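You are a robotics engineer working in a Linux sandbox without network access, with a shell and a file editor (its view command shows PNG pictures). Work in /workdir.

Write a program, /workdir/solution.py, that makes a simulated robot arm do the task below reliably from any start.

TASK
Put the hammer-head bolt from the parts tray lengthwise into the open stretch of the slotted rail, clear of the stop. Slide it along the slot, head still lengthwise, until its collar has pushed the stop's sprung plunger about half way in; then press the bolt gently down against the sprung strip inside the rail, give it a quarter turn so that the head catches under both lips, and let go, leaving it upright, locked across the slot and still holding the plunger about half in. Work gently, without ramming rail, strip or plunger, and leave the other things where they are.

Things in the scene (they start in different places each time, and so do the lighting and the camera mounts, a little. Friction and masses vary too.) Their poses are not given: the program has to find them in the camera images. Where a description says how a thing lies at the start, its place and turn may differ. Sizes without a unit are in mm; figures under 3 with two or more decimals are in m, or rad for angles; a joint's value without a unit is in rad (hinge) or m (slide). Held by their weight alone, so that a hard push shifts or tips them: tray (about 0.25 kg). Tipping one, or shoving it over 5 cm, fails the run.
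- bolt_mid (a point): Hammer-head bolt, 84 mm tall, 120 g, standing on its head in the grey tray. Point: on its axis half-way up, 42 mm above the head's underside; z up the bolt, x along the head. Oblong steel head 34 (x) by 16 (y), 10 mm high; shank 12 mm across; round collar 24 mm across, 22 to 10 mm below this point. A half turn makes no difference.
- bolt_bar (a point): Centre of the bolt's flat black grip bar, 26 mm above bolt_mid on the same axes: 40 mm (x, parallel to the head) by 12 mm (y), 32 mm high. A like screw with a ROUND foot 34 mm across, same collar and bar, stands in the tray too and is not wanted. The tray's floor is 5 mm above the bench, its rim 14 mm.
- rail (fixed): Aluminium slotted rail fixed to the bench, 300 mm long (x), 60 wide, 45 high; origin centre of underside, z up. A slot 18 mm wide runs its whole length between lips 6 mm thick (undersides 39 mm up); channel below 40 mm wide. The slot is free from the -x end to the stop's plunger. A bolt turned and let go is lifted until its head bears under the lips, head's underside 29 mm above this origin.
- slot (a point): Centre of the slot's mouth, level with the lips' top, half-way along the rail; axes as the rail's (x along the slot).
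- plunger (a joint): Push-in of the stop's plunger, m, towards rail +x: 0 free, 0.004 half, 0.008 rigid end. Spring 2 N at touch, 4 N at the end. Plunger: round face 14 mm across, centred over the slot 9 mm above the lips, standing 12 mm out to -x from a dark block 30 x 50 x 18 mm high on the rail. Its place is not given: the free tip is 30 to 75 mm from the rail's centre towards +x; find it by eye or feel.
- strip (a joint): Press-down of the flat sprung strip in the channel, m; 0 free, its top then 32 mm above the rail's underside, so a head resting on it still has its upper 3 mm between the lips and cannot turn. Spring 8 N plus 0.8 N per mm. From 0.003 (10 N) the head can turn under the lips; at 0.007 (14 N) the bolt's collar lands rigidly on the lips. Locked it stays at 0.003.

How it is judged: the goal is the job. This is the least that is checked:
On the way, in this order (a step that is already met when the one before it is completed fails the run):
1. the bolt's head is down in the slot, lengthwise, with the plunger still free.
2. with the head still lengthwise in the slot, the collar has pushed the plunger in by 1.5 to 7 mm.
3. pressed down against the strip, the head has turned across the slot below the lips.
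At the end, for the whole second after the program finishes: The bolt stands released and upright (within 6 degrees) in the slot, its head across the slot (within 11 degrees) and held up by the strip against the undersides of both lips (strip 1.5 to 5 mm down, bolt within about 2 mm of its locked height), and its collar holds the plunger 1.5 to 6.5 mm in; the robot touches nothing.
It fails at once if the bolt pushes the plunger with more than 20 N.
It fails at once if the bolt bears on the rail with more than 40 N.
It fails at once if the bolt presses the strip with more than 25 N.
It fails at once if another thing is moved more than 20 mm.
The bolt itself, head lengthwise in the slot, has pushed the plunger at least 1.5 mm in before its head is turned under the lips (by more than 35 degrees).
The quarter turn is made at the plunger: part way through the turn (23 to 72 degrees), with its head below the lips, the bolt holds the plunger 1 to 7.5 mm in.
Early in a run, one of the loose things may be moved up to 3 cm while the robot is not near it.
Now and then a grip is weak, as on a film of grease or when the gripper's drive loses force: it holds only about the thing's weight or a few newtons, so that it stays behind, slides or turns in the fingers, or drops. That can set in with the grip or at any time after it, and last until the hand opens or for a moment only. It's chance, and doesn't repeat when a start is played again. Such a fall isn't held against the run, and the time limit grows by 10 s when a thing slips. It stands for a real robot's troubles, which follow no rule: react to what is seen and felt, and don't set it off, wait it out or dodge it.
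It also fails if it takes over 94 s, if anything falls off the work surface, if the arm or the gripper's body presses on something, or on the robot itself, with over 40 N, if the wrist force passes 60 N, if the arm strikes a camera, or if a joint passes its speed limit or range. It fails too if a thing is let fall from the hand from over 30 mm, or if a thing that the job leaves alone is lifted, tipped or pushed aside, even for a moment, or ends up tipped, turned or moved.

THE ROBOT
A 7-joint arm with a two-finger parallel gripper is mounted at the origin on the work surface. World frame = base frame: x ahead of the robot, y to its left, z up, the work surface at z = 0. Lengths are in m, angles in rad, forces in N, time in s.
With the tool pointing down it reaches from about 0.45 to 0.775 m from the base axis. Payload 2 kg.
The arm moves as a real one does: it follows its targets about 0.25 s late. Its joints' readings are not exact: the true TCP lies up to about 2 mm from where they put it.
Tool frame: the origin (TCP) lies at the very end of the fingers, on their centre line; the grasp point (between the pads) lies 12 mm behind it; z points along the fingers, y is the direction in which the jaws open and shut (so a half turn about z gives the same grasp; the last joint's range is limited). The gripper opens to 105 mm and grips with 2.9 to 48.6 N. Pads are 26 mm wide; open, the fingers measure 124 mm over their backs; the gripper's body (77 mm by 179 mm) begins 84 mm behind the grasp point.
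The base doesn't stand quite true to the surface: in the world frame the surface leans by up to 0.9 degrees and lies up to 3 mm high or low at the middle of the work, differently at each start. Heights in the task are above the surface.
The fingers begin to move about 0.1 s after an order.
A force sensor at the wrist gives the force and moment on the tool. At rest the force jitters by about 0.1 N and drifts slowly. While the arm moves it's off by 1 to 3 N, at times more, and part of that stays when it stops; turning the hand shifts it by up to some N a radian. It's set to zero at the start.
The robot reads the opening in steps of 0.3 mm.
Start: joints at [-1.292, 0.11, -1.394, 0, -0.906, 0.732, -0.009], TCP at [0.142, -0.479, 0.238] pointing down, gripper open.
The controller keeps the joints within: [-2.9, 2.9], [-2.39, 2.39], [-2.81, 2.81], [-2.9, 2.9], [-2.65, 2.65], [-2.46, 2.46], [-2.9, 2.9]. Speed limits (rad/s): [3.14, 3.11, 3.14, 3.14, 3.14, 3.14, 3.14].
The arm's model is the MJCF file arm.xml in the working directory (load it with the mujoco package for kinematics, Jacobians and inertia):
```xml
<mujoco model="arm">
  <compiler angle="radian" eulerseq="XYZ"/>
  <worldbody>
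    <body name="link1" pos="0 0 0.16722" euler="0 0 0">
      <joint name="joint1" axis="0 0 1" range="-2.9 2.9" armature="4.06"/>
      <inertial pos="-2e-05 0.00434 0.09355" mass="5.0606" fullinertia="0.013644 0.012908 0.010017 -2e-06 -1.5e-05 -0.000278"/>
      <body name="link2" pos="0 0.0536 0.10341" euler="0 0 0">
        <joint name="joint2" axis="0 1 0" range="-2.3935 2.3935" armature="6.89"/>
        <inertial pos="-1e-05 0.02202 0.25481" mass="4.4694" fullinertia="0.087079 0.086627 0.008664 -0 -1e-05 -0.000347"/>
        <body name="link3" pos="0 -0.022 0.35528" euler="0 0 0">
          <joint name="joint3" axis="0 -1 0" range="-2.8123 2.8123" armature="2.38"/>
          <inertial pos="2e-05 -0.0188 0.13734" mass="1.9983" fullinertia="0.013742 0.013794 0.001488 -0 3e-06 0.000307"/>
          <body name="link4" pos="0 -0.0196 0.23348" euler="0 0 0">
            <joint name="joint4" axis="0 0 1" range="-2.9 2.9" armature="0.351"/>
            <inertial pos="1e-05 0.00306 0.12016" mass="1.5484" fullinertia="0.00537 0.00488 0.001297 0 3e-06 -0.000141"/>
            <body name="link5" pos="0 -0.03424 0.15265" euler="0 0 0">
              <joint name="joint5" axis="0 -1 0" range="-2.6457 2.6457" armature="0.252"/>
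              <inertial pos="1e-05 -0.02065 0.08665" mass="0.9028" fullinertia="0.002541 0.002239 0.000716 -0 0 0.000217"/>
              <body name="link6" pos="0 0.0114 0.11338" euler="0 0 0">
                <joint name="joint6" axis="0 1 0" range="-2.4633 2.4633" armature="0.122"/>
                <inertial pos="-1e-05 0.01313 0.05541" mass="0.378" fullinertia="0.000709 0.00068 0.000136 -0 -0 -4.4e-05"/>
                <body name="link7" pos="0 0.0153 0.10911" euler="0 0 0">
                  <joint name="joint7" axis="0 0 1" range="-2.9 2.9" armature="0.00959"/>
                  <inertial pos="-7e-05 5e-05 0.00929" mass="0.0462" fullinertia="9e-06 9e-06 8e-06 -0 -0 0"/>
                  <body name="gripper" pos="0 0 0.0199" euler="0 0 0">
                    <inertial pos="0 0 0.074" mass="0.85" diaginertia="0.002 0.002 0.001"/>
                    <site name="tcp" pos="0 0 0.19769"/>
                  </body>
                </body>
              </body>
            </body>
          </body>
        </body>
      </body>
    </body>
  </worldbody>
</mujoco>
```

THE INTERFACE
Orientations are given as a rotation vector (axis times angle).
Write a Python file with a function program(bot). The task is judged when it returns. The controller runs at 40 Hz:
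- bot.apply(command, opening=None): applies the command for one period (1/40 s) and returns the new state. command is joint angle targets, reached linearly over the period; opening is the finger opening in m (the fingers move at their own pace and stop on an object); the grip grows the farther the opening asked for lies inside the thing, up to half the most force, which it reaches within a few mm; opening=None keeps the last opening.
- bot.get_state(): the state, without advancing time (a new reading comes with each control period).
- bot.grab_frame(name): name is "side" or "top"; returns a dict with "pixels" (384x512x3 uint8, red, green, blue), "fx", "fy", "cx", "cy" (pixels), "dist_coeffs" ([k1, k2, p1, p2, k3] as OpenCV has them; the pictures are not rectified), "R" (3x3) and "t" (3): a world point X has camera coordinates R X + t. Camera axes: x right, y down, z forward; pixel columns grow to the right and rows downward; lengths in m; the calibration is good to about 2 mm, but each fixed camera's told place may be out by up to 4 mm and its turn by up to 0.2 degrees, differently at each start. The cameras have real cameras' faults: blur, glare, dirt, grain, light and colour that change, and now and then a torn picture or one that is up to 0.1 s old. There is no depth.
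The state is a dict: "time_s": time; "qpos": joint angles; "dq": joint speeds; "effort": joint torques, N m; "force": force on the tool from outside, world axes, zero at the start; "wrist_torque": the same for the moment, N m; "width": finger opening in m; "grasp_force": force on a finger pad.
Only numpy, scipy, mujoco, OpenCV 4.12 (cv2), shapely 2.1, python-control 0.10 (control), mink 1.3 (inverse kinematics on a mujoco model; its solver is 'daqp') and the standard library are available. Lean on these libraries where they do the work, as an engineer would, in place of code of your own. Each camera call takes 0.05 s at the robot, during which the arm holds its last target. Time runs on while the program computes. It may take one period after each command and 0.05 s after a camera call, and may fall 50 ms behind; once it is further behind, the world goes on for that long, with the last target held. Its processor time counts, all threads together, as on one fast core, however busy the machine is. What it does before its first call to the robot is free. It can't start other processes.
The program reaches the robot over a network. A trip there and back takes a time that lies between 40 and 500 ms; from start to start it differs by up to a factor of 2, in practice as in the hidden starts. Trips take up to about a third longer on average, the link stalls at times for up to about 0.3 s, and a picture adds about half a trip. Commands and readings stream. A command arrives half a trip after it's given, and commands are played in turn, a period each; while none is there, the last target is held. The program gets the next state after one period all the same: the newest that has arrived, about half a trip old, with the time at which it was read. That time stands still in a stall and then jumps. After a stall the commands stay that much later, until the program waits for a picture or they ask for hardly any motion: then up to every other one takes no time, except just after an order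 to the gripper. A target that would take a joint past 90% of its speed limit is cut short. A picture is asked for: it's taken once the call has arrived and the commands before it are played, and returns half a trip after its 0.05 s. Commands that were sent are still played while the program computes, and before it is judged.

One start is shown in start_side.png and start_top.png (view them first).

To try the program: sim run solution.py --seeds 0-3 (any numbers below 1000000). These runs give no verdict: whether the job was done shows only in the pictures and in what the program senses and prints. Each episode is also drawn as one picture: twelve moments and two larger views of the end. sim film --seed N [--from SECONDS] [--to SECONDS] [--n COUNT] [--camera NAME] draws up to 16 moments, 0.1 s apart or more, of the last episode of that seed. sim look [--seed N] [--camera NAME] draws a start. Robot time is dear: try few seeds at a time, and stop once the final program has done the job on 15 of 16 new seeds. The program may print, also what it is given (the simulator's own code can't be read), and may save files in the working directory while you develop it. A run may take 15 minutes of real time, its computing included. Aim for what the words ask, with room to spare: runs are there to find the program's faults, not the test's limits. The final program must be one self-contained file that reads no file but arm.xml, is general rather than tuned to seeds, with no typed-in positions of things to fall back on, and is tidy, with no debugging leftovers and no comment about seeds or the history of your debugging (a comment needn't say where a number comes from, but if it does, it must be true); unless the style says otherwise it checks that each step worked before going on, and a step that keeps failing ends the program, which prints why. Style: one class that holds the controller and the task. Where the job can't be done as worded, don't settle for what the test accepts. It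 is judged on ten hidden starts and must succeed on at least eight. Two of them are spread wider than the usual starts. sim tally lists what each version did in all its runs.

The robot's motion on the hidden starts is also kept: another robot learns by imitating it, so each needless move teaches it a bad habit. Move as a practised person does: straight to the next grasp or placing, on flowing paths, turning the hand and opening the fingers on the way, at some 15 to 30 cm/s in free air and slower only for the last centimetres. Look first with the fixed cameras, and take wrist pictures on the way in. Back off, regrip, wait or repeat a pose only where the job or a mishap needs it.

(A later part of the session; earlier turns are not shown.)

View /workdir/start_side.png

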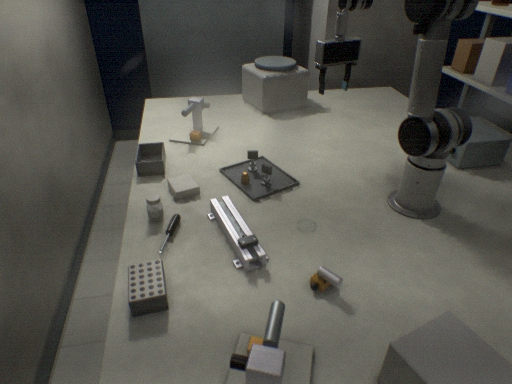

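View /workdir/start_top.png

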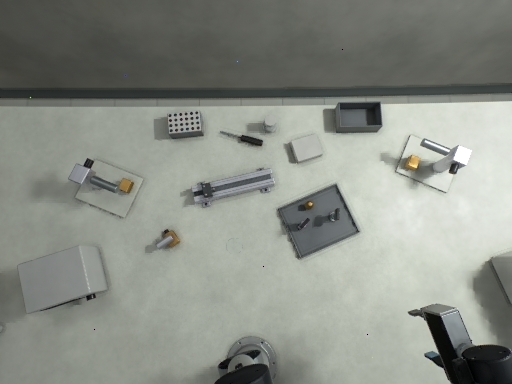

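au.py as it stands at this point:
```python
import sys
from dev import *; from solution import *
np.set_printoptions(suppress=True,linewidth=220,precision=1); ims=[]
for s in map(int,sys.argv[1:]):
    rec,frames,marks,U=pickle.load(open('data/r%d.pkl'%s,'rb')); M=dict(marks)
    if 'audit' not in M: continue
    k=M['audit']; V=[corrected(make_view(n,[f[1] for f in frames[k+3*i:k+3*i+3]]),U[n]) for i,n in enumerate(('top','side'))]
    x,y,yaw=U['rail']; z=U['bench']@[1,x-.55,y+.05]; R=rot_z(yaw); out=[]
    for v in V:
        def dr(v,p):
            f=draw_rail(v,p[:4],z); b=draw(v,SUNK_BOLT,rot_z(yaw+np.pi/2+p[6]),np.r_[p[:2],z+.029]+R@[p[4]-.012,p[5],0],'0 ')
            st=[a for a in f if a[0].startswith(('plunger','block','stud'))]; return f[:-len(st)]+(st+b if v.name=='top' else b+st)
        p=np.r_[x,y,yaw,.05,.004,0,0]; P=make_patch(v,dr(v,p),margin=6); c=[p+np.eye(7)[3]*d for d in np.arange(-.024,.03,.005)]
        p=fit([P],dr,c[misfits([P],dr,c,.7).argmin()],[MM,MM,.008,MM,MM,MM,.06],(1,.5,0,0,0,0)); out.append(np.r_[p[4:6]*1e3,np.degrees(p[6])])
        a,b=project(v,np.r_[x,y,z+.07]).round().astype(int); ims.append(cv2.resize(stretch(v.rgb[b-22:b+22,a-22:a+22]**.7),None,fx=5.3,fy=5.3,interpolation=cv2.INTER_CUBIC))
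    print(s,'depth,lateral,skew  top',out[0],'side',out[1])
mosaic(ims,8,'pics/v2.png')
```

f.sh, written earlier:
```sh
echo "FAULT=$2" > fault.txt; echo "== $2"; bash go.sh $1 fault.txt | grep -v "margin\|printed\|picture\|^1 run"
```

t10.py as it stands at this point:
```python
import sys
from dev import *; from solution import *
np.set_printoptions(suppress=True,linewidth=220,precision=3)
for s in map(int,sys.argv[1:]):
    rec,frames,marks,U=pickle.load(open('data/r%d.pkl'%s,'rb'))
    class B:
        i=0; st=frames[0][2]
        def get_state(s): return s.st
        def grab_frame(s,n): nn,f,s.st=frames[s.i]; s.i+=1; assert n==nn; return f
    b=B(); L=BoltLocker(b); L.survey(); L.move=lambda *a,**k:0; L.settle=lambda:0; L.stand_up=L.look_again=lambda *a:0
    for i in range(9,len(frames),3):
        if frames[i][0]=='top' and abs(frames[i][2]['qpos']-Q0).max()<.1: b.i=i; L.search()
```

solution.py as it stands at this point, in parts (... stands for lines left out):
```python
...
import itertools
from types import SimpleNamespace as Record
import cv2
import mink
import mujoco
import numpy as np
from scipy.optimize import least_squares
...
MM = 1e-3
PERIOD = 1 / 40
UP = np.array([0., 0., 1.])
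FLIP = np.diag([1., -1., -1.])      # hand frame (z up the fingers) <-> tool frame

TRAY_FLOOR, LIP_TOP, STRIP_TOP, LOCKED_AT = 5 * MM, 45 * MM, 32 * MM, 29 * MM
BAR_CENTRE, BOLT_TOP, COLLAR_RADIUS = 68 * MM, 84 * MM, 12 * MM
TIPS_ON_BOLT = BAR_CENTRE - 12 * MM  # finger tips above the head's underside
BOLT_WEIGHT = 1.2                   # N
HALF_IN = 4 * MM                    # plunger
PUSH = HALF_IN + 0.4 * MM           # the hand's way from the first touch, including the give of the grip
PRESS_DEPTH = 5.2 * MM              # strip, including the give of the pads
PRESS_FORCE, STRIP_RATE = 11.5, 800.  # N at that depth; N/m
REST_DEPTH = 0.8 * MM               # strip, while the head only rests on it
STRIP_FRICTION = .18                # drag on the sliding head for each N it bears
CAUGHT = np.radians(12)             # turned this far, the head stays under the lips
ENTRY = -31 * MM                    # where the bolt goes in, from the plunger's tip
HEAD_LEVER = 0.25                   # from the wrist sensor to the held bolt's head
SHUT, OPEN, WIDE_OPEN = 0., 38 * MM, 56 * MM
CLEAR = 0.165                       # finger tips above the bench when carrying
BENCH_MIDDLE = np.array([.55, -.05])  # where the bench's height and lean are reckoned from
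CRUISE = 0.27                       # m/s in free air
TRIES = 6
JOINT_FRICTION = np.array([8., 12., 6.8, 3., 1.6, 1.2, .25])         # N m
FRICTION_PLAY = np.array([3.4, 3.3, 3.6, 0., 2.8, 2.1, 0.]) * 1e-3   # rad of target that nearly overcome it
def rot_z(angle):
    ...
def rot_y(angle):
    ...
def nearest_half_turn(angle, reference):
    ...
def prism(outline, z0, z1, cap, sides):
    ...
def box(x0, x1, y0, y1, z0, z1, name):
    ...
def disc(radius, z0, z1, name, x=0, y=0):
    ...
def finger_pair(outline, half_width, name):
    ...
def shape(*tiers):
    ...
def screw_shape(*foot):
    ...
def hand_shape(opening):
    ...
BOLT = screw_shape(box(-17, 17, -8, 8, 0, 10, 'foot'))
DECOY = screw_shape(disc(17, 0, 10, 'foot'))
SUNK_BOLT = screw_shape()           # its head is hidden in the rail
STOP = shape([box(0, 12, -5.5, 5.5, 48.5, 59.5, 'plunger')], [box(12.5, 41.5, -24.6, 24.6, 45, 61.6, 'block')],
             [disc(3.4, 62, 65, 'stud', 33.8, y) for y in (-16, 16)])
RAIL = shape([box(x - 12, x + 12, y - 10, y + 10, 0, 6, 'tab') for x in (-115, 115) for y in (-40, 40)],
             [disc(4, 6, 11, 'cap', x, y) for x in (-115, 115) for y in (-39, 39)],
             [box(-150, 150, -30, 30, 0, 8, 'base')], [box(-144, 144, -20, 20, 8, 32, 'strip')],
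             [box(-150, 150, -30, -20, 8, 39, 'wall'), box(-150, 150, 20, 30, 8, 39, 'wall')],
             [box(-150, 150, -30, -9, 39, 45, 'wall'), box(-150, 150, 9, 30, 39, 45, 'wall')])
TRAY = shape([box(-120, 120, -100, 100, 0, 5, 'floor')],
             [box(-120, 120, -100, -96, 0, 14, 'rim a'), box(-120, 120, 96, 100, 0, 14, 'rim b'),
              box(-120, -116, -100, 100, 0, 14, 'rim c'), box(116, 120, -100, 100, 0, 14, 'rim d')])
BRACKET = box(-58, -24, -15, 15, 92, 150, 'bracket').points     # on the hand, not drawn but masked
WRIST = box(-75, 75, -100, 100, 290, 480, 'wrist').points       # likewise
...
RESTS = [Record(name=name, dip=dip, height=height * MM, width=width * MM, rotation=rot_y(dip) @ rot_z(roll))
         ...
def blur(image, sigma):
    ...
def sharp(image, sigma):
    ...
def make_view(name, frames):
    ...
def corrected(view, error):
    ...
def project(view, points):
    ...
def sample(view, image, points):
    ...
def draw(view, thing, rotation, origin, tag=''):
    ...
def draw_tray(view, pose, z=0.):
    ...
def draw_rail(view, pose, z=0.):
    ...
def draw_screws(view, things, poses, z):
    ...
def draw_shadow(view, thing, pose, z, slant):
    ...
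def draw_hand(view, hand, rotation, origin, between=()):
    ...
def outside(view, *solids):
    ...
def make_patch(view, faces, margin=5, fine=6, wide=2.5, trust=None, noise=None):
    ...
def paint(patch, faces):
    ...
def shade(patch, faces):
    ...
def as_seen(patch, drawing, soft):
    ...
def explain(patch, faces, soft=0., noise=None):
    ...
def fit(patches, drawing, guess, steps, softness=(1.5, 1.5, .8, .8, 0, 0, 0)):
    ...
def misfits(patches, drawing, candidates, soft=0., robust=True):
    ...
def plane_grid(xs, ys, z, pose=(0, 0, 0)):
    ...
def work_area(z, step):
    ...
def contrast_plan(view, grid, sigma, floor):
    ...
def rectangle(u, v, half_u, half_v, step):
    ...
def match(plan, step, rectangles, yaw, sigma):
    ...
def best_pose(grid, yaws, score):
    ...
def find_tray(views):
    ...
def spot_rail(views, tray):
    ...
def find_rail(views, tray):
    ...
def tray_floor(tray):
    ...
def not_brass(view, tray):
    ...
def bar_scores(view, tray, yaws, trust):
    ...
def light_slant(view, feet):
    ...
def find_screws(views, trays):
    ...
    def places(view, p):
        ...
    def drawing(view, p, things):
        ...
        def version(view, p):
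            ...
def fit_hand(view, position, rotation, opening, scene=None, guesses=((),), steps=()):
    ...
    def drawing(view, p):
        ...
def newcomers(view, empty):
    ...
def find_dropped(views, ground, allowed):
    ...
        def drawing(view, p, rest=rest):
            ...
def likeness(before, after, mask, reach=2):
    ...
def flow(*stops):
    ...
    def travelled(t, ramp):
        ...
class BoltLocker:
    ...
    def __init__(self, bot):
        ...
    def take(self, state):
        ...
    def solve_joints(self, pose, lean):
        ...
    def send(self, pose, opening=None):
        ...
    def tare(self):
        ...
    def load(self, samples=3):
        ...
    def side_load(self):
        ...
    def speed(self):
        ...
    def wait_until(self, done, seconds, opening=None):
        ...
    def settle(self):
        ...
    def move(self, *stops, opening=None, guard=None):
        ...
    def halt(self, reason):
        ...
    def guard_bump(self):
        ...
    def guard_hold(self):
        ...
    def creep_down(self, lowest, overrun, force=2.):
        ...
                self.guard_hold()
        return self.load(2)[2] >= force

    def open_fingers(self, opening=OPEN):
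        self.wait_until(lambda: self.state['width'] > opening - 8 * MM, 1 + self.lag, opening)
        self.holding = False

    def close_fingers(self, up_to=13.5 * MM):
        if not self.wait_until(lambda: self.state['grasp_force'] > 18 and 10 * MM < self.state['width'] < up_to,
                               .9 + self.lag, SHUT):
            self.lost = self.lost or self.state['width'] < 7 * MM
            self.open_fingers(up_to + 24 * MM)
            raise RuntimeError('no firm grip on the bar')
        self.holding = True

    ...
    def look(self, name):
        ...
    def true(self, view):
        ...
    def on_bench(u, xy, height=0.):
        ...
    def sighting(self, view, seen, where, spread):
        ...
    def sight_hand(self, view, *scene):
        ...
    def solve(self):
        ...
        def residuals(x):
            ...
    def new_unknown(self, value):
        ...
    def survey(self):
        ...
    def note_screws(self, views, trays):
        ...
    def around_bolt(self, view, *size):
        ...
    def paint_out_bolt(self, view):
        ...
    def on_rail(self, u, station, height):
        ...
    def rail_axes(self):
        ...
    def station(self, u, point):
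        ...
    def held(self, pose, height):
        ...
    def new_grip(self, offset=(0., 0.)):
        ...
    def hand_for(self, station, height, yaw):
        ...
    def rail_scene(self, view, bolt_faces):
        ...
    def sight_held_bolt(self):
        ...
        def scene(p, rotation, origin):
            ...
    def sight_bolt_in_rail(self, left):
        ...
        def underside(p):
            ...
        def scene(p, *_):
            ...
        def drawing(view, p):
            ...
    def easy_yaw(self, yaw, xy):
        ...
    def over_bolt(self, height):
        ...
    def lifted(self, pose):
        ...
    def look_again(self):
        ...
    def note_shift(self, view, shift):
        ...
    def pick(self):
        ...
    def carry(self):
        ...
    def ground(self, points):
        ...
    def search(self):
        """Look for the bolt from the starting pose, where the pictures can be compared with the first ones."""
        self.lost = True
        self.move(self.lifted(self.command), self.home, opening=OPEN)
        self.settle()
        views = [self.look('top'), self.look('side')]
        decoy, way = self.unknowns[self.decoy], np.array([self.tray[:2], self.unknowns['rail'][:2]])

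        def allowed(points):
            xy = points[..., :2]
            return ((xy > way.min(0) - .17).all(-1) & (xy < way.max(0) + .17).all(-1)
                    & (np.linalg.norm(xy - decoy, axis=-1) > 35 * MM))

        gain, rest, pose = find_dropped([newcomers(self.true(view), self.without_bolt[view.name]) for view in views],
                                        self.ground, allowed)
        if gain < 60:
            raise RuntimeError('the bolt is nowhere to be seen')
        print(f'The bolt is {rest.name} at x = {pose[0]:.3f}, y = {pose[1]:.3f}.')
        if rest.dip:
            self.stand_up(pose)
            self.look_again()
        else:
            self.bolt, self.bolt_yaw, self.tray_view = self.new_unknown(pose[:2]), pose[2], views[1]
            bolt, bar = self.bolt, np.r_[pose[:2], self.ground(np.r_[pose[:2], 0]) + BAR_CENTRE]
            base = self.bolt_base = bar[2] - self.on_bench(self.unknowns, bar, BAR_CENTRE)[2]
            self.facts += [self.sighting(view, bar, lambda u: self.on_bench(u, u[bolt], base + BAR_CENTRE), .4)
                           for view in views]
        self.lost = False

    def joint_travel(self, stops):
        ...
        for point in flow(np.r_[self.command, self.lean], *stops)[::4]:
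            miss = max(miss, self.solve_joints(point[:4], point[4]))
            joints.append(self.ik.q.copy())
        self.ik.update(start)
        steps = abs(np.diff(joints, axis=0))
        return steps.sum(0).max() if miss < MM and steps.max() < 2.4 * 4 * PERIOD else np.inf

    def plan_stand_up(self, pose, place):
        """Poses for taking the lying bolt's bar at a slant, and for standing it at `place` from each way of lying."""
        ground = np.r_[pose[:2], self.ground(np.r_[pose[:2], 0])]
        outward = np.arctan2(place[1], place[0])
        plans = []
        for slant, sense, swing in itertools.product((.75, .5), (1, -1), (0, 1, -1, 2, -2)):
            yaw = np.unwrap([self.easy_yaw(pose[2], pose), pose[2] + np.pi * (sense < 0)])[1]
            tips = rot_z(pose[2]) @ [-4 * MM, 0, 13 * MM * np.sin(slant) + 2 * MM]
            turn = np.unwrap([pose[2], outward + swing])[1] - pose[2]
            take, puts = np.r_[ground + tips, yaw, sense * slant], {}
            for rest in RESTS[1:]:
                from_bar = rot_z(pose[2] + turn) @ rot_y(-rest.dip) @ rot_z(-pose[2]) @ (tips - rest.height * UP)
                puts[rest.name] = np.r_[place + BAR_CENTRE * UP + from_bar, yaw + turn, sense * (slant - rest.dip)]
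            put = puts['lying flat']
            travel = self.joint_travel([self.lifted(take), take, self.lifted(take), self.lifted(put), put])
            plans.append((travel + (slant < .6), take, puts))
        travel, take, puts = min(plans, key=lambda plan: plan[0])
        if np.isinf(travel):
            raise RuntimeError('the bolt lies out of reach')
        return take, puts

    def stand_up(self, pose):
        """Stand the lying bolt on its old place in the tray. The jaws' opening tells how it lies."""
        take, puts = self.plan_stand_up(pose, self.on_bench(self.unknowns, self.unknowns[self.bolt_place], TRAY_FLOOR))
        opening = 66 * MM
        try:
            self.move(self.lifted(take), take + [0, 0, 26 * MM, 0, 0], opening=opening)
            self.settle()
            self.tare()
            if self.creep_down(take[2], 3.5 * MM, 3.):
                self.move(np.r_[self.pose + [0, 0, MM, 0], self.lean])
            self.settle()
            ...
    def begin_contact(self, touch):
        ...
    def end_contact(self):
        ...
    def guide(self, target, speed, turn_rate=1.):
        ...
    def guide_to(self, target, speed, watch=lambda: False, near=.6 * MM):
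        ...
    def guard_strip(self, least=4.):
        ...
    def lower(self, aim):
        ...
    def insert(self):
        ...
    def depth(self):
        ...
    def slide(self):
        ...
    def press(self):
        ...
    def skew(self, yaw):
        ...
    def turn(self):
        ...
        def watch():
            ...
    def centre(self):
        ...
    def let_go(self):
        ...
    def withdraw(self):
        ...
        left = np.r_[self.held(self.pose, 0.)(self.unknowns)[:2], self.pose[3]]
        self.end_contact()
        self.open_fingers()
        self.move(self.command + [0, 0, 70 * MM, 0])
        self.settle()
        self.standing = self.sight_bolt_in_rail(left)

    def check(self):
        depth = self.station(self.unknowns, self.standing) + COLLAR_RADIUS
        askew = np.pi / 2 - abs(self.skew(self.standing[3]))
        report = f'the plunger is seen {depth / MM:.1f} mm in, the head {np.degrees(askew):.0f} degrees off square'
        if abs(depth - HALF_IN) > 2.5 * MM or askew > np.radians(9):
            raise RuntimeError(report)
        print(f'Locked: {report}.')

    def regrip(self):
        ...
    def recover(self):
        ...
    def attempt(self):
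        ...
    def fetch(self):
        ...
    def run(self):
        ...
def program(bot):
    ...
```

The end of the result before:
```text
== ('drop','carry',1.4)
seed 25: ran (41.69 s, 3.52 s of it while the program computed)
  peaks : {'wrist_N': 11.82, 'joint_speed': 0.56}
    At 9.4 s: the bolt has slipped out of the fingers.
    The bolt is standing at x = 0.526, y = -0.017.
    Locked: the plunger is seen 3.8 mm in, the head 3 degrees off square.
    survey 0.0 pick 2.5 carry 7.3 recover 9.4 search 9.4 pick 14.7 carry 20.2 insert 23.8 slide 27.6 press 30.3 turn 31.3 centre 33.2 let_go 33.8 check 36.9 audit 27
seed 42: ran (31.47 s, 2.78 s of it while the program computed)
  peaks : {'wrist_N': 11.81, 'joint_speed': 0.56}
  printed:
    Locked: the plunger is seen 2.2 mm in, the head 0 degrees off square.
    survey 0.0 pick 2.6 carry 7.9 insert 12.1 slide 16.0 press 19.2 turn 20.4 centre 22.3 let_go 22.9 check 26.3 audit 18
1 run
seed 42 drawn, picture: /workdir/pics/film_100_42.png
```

```bash
cd /workdir; export OMP_NUM_THREADS=1 OPENBLAS_NUM_THREADS=1; python au.py 25 42; bash f.sh 26 "('drop','carry',1.7)"; python au.py 26
```

```text
25 depth,lateral,skew  top [ 4.4  1.  -0.8] side [2.6 1.  4.5]
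42 depth,lateral,skew  top [ 2.8 -0.4 -3.7] side [ 1.8  0.3 -1.5]
== ('drop','carry',1.7)
seed 26: stopped at 18.26 s: the force at the wrist passed 60 N (18.26 s, 2.5 s of it while the program computed)
  peaks : {'wrist_N': 61.12, 'joint_speed': 0.3}
    At 9.3 s: the bolt has slipped out of the fingers.
    The bolt is lying on edge at x = 0.478, y = -0.038.
26 depth,lateral,skew  top [ 3.7 -1.2 -0.3] side [ 3.6 -1.4  1.2]
```

```bash
cd /workdir; export OMP_NUM_THREADS=1 OPENBLAS_NUM_THREADS=1; python pl.py 42; sim film --seed 26 --from 9 --to 18.3 --n 12 --camera side; cat pl.py
```

```text
picture: /workdir/pics/part_4_26.png
import sys
from dev import *; from solution import *; import matplotlib; matplotlib.use('Agg'); import matplotlib.pyplot as plt
S=[int(a) for a in sys.argv[1:]]
fig,ax=plt.subplots(4,len(S),figsize=(22,15),squeeze=False); ims=[]
for j,s in enumerate(S):
    rec,frames,marks,u=pickle.load(open('data/r%d.pkl'%s,'rb')); M=dict(marks[::-1])
    rec=[r for r in rec if M.get('insert',0)<r['time_s']<M.get('check',99)-.5]; g=lambda n:np.array([l[n] for l in rec]); t=g('time_s')
    Rr=rot_z(u['rail'][2]); P=np.array([fk(q)[0] for q in g('qpos')]); o=np.r_[u['rail'][:2],0]+Rr[:,0]*-.012
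    ax[0,j].plot(t,(g('force')-g('zero')[:,:3])@Rr); ax[0,j].set_title(s)
    T=g('wrist_torque')-g('zero')[:,3:]; ax[1,j].plot(t,np.c_[-T[:,1],T[:,0],T[:,2]*2.5]@Rr/.25); ax[1,j].plot(t,g('width')*1e3-12,'k'); ax[1,j].set_ylim(-7,7)
    z0=P[:,2].min()+.005
    ax[2,j].plot(t,(P-o-[0,0,z0])@Rr*1e3); ax[2,j].set_prop_cycle(None); ax[2,j].plot(t,(g('cmd')[:,:3]-o-[0,0,z0])@Rr*1e3,':'); ax[2,j].set_ylim(-10,10)
    ax[3,j].plot(t,g('qpos')[:,6]); ax[3,j].plot(t,g('grasp_force')/10)
    for a in ax[:,j]:
        a.grid()
        for n,x in marks:
            if x>t[0]: a.axvline(x,c='k',lw=.5)
    sd=[f for f in frames if f[0]=='side']
    for k in range(1,len(sd)//3):
        v=make_view('side',[f[1] for f in sd[3*k:3*k+3]]); p=fk(sd[3*k+2][2]['qpos'])[0]
        a,b=project(v,p-[0,0,.035]).round().astype(int)
        if k>1 and k<6: ims.append(cv2.resize(stretch(v.rgb[b-32:b+32,a-26:a+26]**.7),None,fx=6,fy=6,interpolation=cv2.INTER_CUBIC))
plt.tight_layout();plt.savefig('pics/v0.png',dpi=85); mosaic(ims,6,'pics/v1.png')
```

View /workdir/pics/v0.png

View /workdir/pics/part_4_26.png

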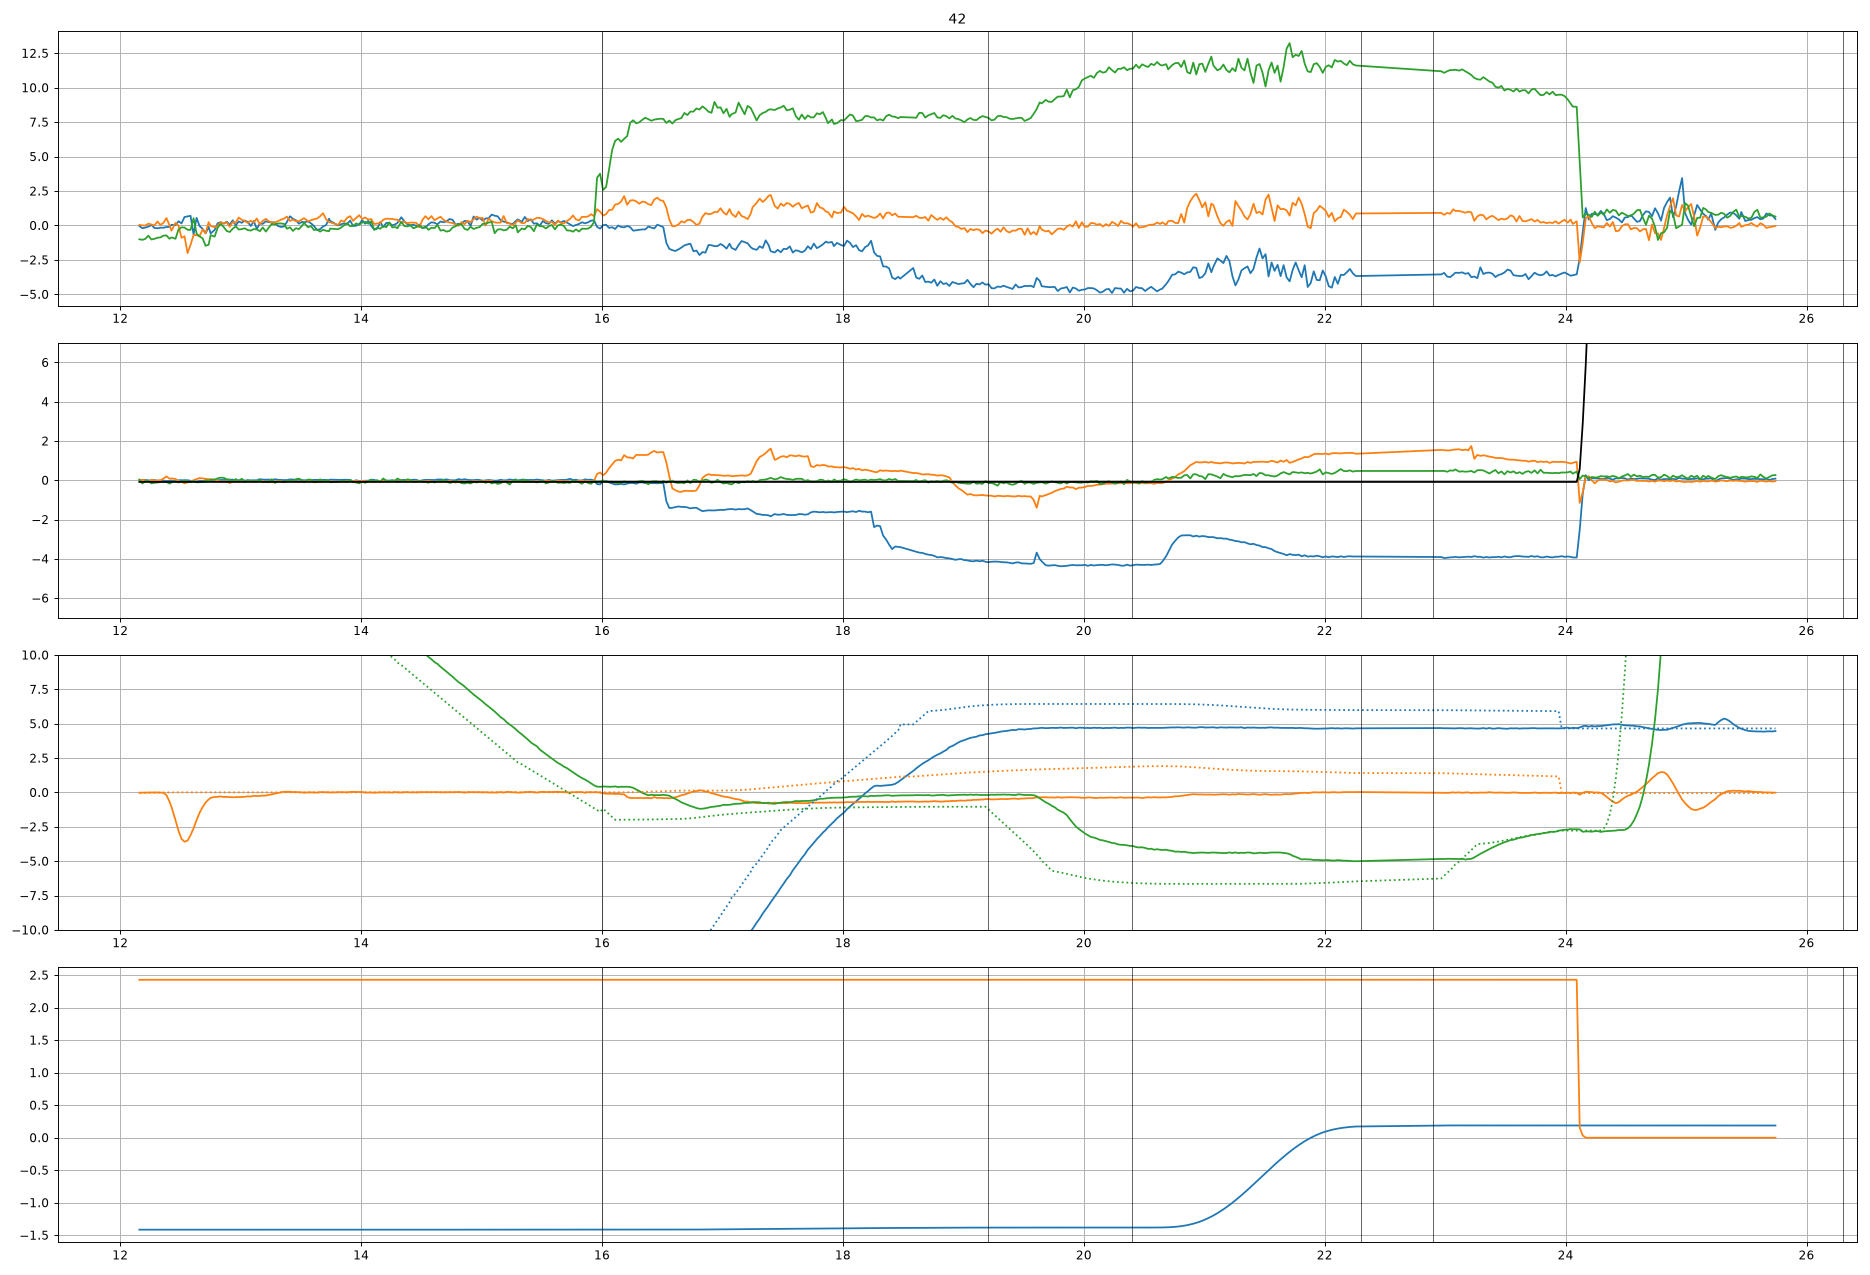

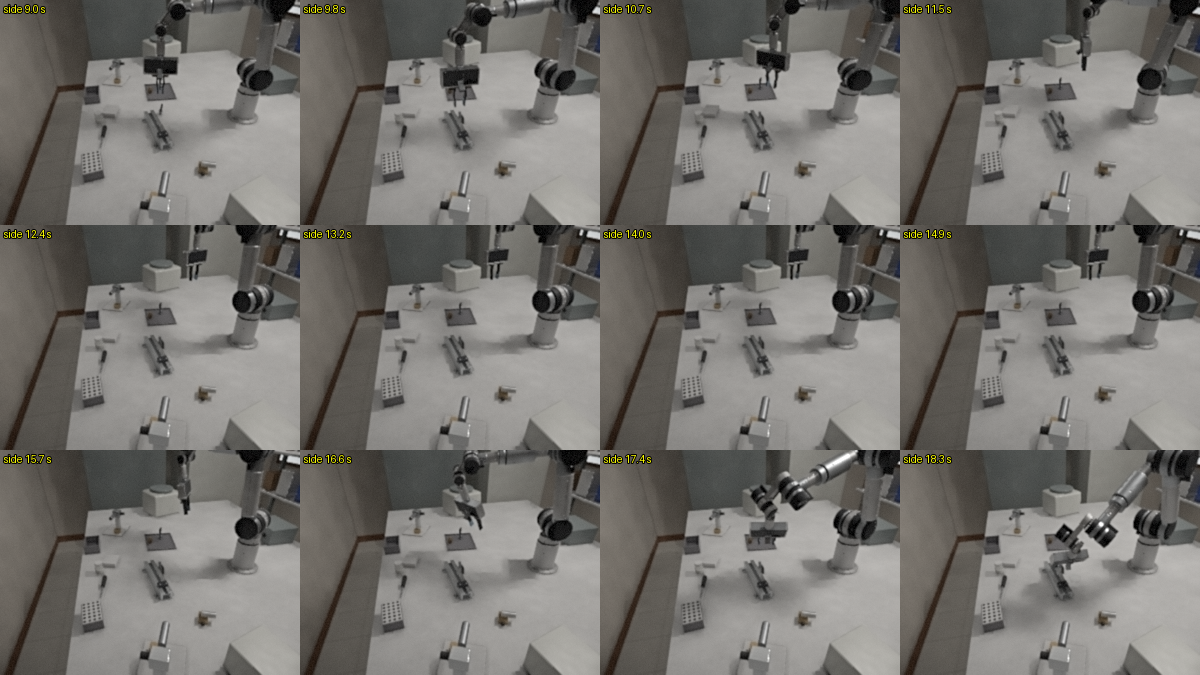

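```bash
cd /workdir; sim film --seed 26 --from 14 --to 14.1 --n 1 --camera top; python - <<'E'
import pickle,numpy as np
rec,fr,m,u=pickle.load(open('data/r26.pkl','rb')); print(u['rail'])
E
```

```text
picture: /workdir/pics/part_5_26.png
[0.5210347  0.10236017 1.6748258 ]
```

```bash
cd /workdir; python -c "
import cv2; a=cv2.imread('pics/part_5_26.png'); print(a.shape); h,w=a.shape[:2]; cv2.imwrite('pics/v0.png',cv2.resize(a[h//5:4*h//5,w//4:3*w//4],None,fx=1400/w*1.5,fy=1400/w*1.5,interpolation=cv2.INTER_CUBIC))"
```

View /workdir/pics/v0.png

```text
(450, 1200, 3)
```

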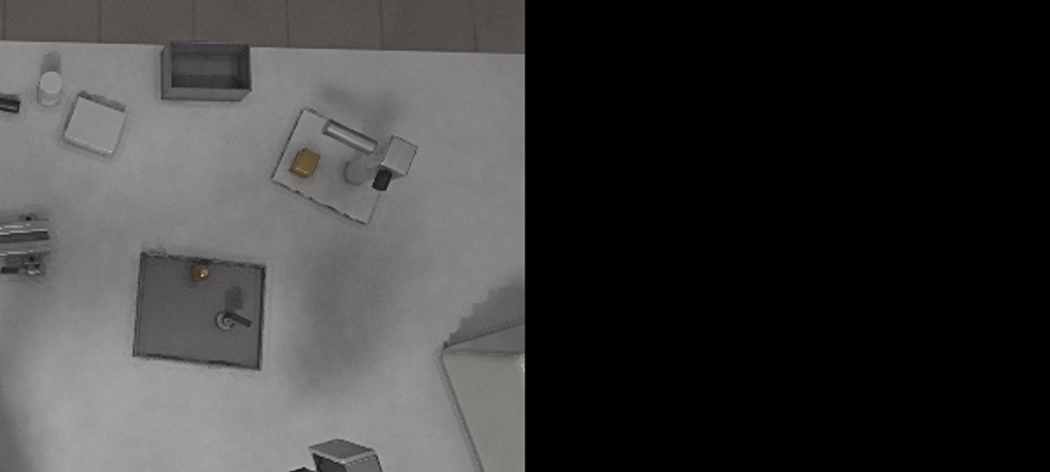

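```bash
cd /workdir; export OMP_NUM_THREADS=1 OPENBLAS_NUM_THREADS=1
python - <<'E'
s=open('solution.py').read()
def r(a,b):
    global s
    assert s.count(a)==1,a
    s=s.replace(a,b)
r('''    def plan_stand_up(self, pose, place):
        """Poses for taking the lying bolt's bar at a slant, and for standing it at `place` from each way of lying."""
''','''    def fouls(self, stop, opening):
        """Whether fingers or gripper body, at a stop of move(), would touch the rail or the other screw."""
        sides = np.outer([1, -1], opening / MM / 2 + np.array([0, 9])).ravel()
        outline = [*itertools.product((-13, 13), sides, range(0, 97, 12)),
                   *itertools.product((-39, -13, 13, 39), range(-90, 91, 20), (96, 120))]
        points = np.array(outline) * MM @ (rot_z(stop[3]) @ rot_y(stop[4])).T + stop[:3]
        x, y, z = self.rail_axes() @ (points - self.on_rail(self.unknowns, 0., 0.)).T / MM
        rail = (abs(x + self.rail_in['top'][3] / MM) < 153) & (abs(y) < 32) & (z < np.where(abs(x - 22) < 26, 67, 48))
        screw = (np.linalg.norm(points[:, :2] - self.unknowns[self.decoy], axis=1) < 24 * MM) & (z < 93)
        return np.any(rail | screw)

    def plan_stand_up(self, pose, place, openings):
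        """Pose and opening for taking the lying bolt's bar at a slant, and for each way of lying the pose that
        stands it at `place`."""
''')
r('''            put = puts['lying flat']
            travel = self.joint_travel([self.lifted(take), take, self.lifted(take), self.lifted(put), put])
            plans.append((travel + (slant < .6), take, puts))
        travel, take, puts = min(plans, key=lambda plan: plan[0])
        if np.isinf(travel):
            raise RuntimeError('the bolt lies out of reach')
        return take, puts

    def stand_up(self, pose):
        """Stand the lying bolt on its old place in the tray. The jaws' opening tells how it lies."""
        take, puts = self.plan_stand_up(pose, self.on_bench(self.unknowns, self.unknowns[self.bolt_place], TRAY_FLOOR))
        opening = 66 * MM
        try:
            self.move(self.lifted(take), take + [0, 0, 26 * MM, 0, 0], opening=opening)
            self.settle()
            self.tare()
''','''            put = puts['lying flat']
            opening = next((opening for opening in openings if not self.fouls(take, opening)), None)
            if opening and not self.fouls(put, OPEN):
                travel = self.joint_travel([self.lifted(take), take, self.lifted(take), self.lifted(put), put])
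                plans.append((travel + (slant < .6), take, opening, puts))
        best = min(plans, key=lambda plan: plan[0], default=[np.inf])
        if np.isinf(best[0]):
            raise RuntimeError('the bolt lies where the hand cannot get at it')
        return best[1:]

    def stand_up(self, pose, rest):
        """Stand the lying bolt on its old place in the tray. The grip's width confirms how it lies."""
        place = self.on_bench(self.unknowns, self.unknowns[self.bolt_place], TRAY_FLOOR)
        take, opening, puts = self.plan_stand_up(pose, place, np.linspace(66 * MM, rest.width + 14 * MM, 5))
        try:
            self.move(self.lifted(take), take + [0, 0, 45 * MM, 0, 0], opening=opening)
            self.settle()
            self.tare()
''')
r("self.stand_up(pose)\n","self.stand_up(pose, rest)\n")
r('''            self.open_fingers(up_to + 24 * MM)
            raise''','''            self.open_fingers(opening)
            raise''')
r('''    def close_fingers(self, up_to=13.5 * MM):
''','''    def close_fingers(self, up_to=13.5 * MM):
        opening = self.state['width']
''')
open('solution.py','w').write(s)
E
bash f.sh 26 "('drop','carry',1.7)"
```

```text
== ('drop','carry',1.7)
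seed 26: ran (61.94 s, 4.3 s of it while the program computed)
  peaks : {'wrist_N': 11.37, 'joint_speed': 0.56}
    At 9.2 s: the bolt has slipped out of the fingers.
    The bolt is lying on edge at x = 0.479, y = -0.038.
    The bolt has shifted in the fingers.
    Locked: the plunger is seen 5.4 mm in, the head 5 degrees off square.
    survey 0.0 pick 2.2 carry 6.7 recover 9.2 search 9.2 stand_up 14.1 look_again 32.2 pick 35.9 carry 39.6 insert 44.1 slide 48.1 press 50.7 turn 51.8 centre 53.8 let_go 54.4 check 57.3 audit 33
```

```bash
cd /workdir; export OMP_NUM_THREADS=1 OPENBLAS_NUM_THREADS=1; awk 'length>120' solution.py; python -m pyflakes solution.py 2>&1 | head; sim run solution.py --seeds 100-105
```

```text
seed 100: ran (27.36 s, 2.67 s of it while the program computed)
  peaks (forces smoothed over 0.04 s; joint_speed as a share of its limit): {'wrist_N': 11.84, 'joint_speed': 0.56}
  printed:
    Locked: the plunger is seen 2.4 mm in, the head 2 degrees off square.
seed 101: ran (26.21 s, 2.43 s of it while the program computed)
  peaks (forces smoothed over 0.04 s; joint_speed as a share of its limit): {'wrist_N': 11.36, 'joint_speed': 0.56}
  printed:
    Locked: the plunger is seen 5.1 mm in, the head 3 degrees off square.
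seed 102: ran (25.4 s, 2.57 s of it while the program computed)
  peaks (forces smoothed over 0.04 s; joint_speed as a share of its limit): {'wrist_N': 11.25, 'joint_speed': 0.56}
  printed:
    Locked: the plunger is seen 3.4 mm in, the head 0 degrees off square.
seed 103: ran (31.0 s, 2.83 s of it while the program computed)
  peaks (forces smoothed over 0.04 s; joint_speed as a share of its limit): {'wrist_N': 11.73, 'joint_speed': 0.56}
  printed:
    At 8.1 s: the bolt has slipped out of the fingers.
    Locked: the plunger is seen 5.6 mm in, the head 3 degrees off square.
seed 104: ran (26.14 s, 2.74 s of it while the program computed)
  peaks (forces smoothed over 0.04 s; joint_speed as a share of its limit): {'wrist_N': 11.8, 'joint_speed': 0.56}
  printed:
    Locked: the plunger is seen 1.9 mm in, the head 2 degrees off square.
seed 105: ran (26.32 s, 2.77 s of it while the program computed)
  peaks (forces smoothed over 0.04 s; joint_speed as a share of its limit): {'wrist_N': 11.66, 'joint_speed': 0.56}
  printed:
    Locked: the plunger is seen 5.0 mm in, the head 2 degrees off square.
seed 100 drawn, picture: /workdir/pics/film_108_100.png
seed 101 drawn, picture: /workdir/pics/film_108_101.png
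seed 102 drawn, picture: /workdir/pics/film_108_102.png
seed 103 drawn, picture: /workdir/pics/film_108_103.png
seed 104 drawn, picture: /workdir/pics/film_108_104.png
seed 105 drawn, picture: /workdir/pics/film_108_105.png
6 run
```

```bash
cd /workdir; export OMP_NUM_THREADS=1 OPENBLAS_NUM_THREADS=1
python - <<'E'
s=open('wrap.txt').read()
s=s.replace("AUDIT=True","AUDIT=False")
s=s.replace("    np.set_printoptions","""    if globals().get('PROBE'):
        wd=L.withdraw; ck=L.check; mem={}
        def withdraw():
            mem['p']=L.pose.copy(); mem['d']=L.depth(); mem['w']=L.state['width']; wd()
        def check():
            try: ck()
            except RuntimeError as e: print(e)
            a=L.rail_axes()[0]; p=mem['p']
            L.move(p+[0,0,.02,0],p,opening=.026); L.settle(); L.wait_until(lambda:0,.4); L.tare(); w=L.state['width']
            while -L.side_load()@a<.3 and (L.command-p)[:3]@a<.014: L.send(L.command+np.r_[a*.003*PERIOD,0])
            shift=(L.history[-2].pose-p)[:3]@a-(w-mem['w'])/2
            L.move(p); L.settle(); L.tare(); L.close_fingers(); L.begin_contact(L.history[-1]); aim=L.aim.copy()-[0,0,.0022,0]
            L.guide_to(aim,.006); L.guide_to(aim+np.r_[a*.009,0],.0025,lambda:-L.side_load()@a>8)
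            held=8-(L.pose-p)[:3]@a*1e3
            print('PROBE believed %.1f held %.1f bar shift on release %.1f'%(mem['d']*1e3,held,shift*1e3))
        L.withdraw=withdraw; L.check=check
    np.set_printoptions""")
open('wrap.txt','w').write(s)
E
bash f.sh 103-104 "None;PROBE=1"; bash f.sh 100 "None;PROBE=1"
```

View /workdir/pics/film_108_104.png

```text
== None;PROBE=1
seed 103: ran (46.25 s, 3.24 s of it while the program computed)
  peaks : {'wrist_N': 16.15, 'joint_speed': 0.56}
    At 8.3 s: the bolt has slipped out of the fingers.
    At 21.6 s: the bolt gives way in the fingers.
    Locked: the plunger is seen 5.3 mm in, the head 2 degrees off square.
    PROBE believed 4.6 held 4.6 bar shift on release -0.4
    survey 0.0 pick 2.8 carry 7.5 recover 8.3 pick 8.3 carry 11.6 insert 16.4 slide 20.6 recover 21.6 regrip 23.9 slide 26.2 press 29.0 turn 30.0 centre 31.9 let_go 32.6 check 35.7
seed 104: ran (34.73 s, 2.62 s of it while the program computed)
  peaks : {'wrist_N': 16.03, 'joint_speed': 0.56}
    Locked: the plunger is seen 1.6 mm in, the head 0 degrees off square.
    PROBE believed 4.0 held 4.2 bar shift on release -1.3
    survey 0.0 pick 2.5 carry 7.0 insert 11.4 slide 15.0 press 17.9 turn 19.0 centre 20.9 let_go 21.4 check 24.6
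2 run
== None;PROBE=1
seed 100: ran (36.47 s, 2.98 s of it while the program computed)
  peaks : {'wrist_N': 11.79, 'joint_speed': 0.56}
    Locked: the plunger is seen 2.6 mm in, the head 2 degrees off square.
    PROBE believed 4.1 held 2.7 bar shift on release -0.5
    survey 0.0 pick 2.8 carry 7.8 insert 12.1 slide 16.1 press 19.3 turn 20.3 centre 22.2 let_go 22.8 check 26.2
```

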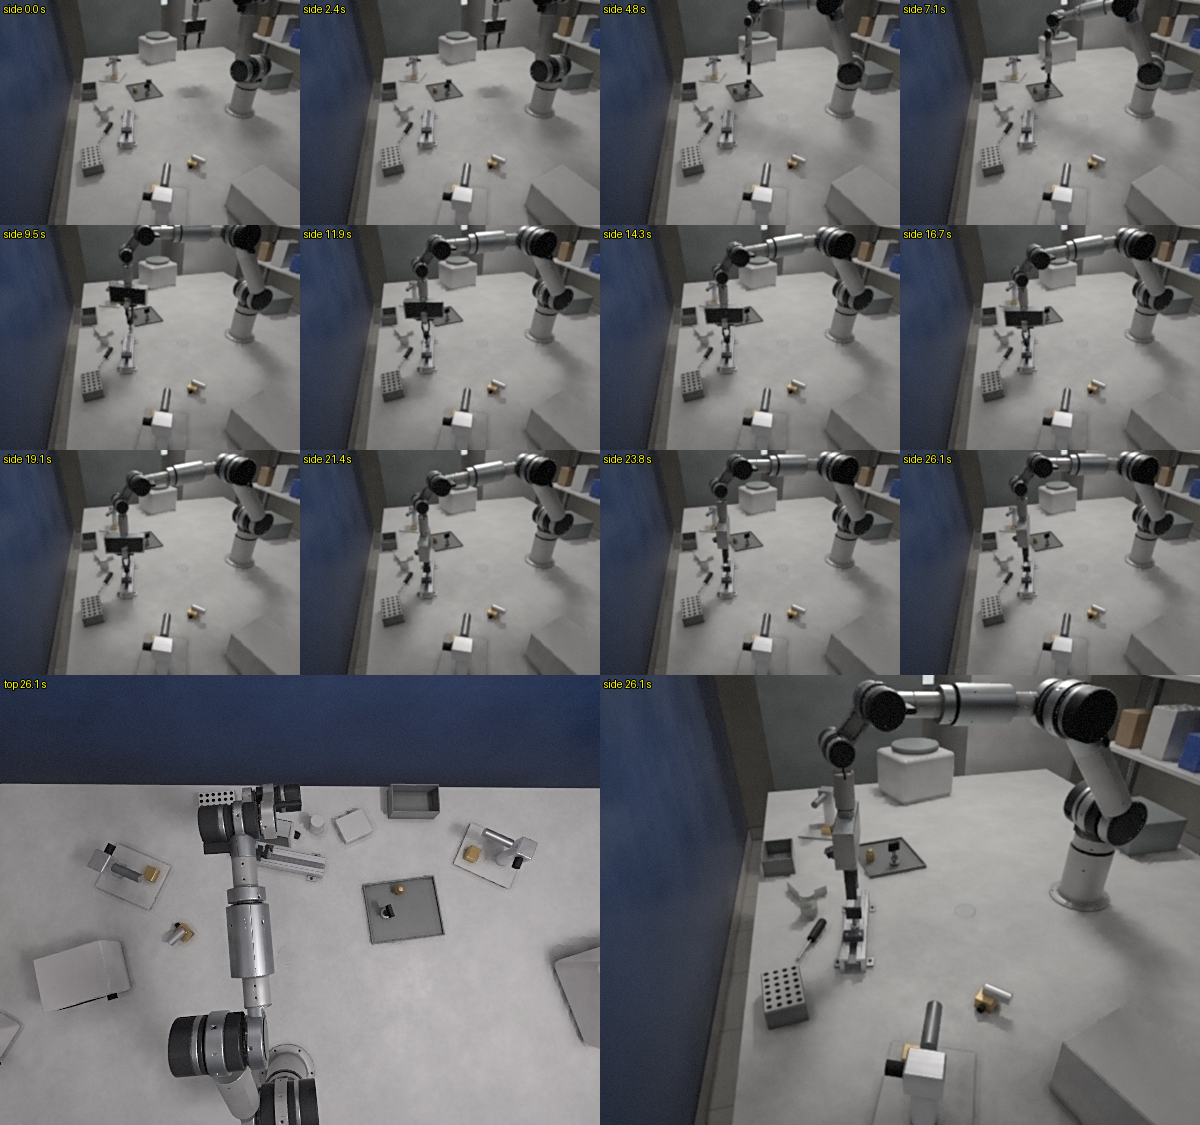

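```bash
cd /workdir; export OMP_NUM_THREADS=1 OPENBLAS_NUM_THREADS=1; sed -i "s/M.get('check',99)-.5/99/" pl.py; python pl.py 100 104; python - <<'E'
import pickle,numpy as np
for s in (100,103,104):
    u=pickle.load(open('data/r%d.pkl'%s,'rb'))[3]; print(s,{k:(v*1e3).round(1) for k,v in u.items() if isinstance(k,int) and abs(v).max()<.05})
E
```

View /workdir/pics/v0.png

```text
100 {6: array([-0.1,  0.8])}
103 {6: array([-0.2, -0.7]), 7: array([-0.2, -0.8]), 8: array([0.1, 2.1])}
104 {6: array([-0.9,  0.8])}
```

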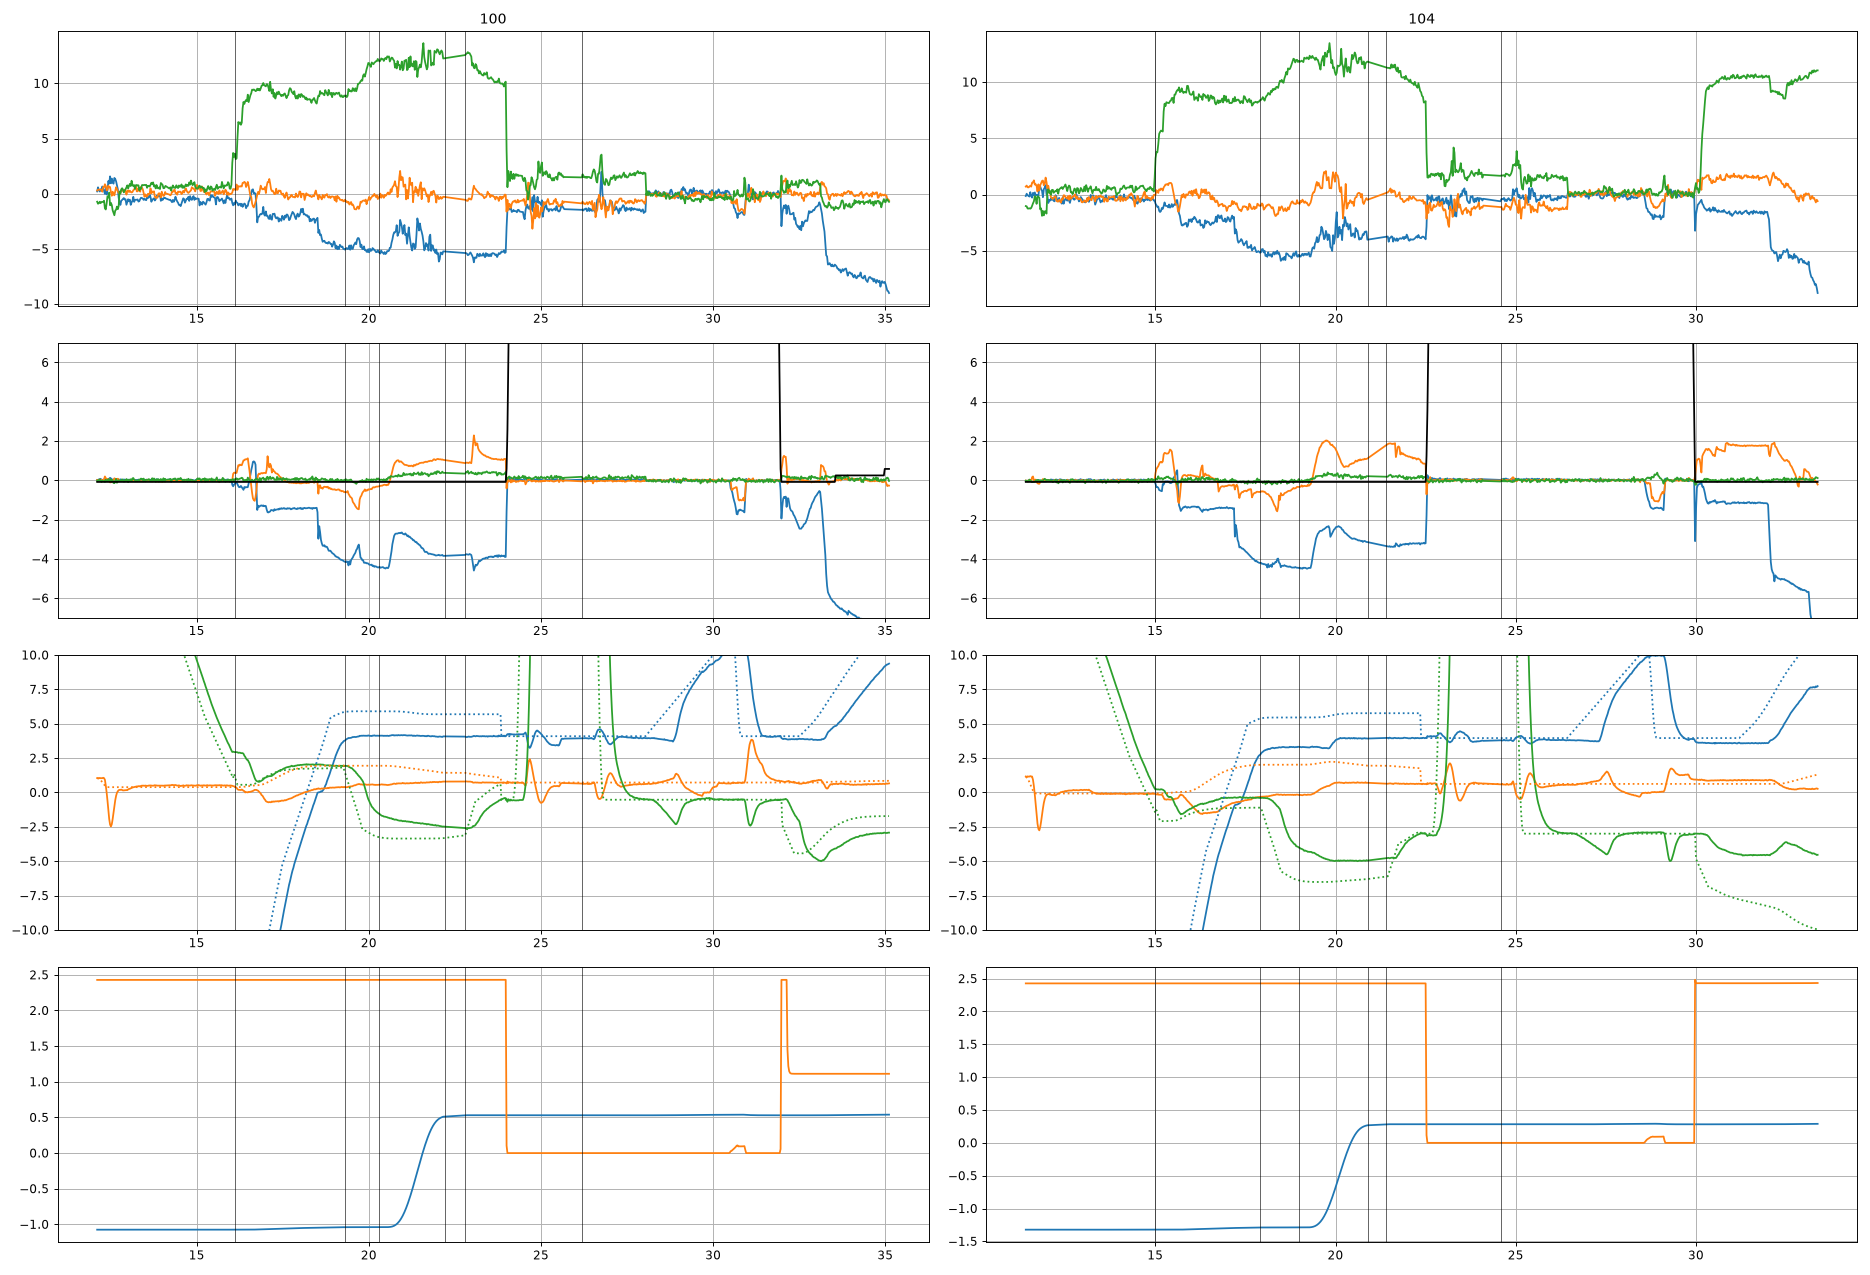

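```bash
cd /workdir; export OMP_NUM_THREADS=1 OPENBLAS_NUM_THREADS=1
python - <<'E'
s=open('solution.py').read()
def r(a,b):
    global s
    assert s.count(a)==1,a
    s=s.replace(a,b)
r("PUSH = HALF_IN + 0.4 * MM           # the hand's way from the first touch, including the give of the grip",
  "PUSH = HALF_IN + 0.7 * MM           # the hand's way from the first touch; the bolt settles back when let go")
r('''    def check(self):
''','''    def check(self):
        """The depth was set by feel. The picture is a millimetre or two coarser, and is there to catch a mishap."""
''')
r("abs(depth - HALF_IN) > 2.5 * MM","abs(depth - HALF_IN) > 3 * MM")
open('solution.py','w').write(s)
s=open('wrap.txt').read()
s=s.replace("    np.set_printoptions","""    if globals().get('MISS'):
        lo=L.lower
        def lower(aim):
            r=lo(aim+np.r_[L.rail_axes()[1]*MISS,0]); print('lower',round(L.state['time_s'],1),r[1],L.load().round(2)); return r
        L.lower=lower
    if globals().get('MOVED'):
        sv=L.survey
        def survey():
            sv(); L.tray_view.grey=np.roll(L.tray_view.grey,7,1)
        L.survey=survey
    np.set_printoptions""")
open('wrap.txt','w').write(s)
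E
bash f.sh 38 "None;MISS=.003;MOVED=1"
```

```text
== None;MISS=.003;MOVED=1
seed 38: ran (36.01 s, 4.08 s of it while the program computed)
  peaks : {'wrist_N': 13.5, 'joint_speed': 0.56}
    The bolt is not where it was seen.
    lower 20.2 False [-1.96  0.53 13.14 -0.13  0.67 -0.01]
    lower 24.6 True [-0.07  0.2   1.7   0.02  0.07 -0.01]
    Locked: the plunger is seen 5.1 mm in, the head 3 degrees off square.
    survey 0.0 pick 2.7 look_again 6.2 carry 13.9 insert 18.0 slide 24.6 press 27.5 turn 28.5 centre 30.5 let_go 31.8 check 34.7
```

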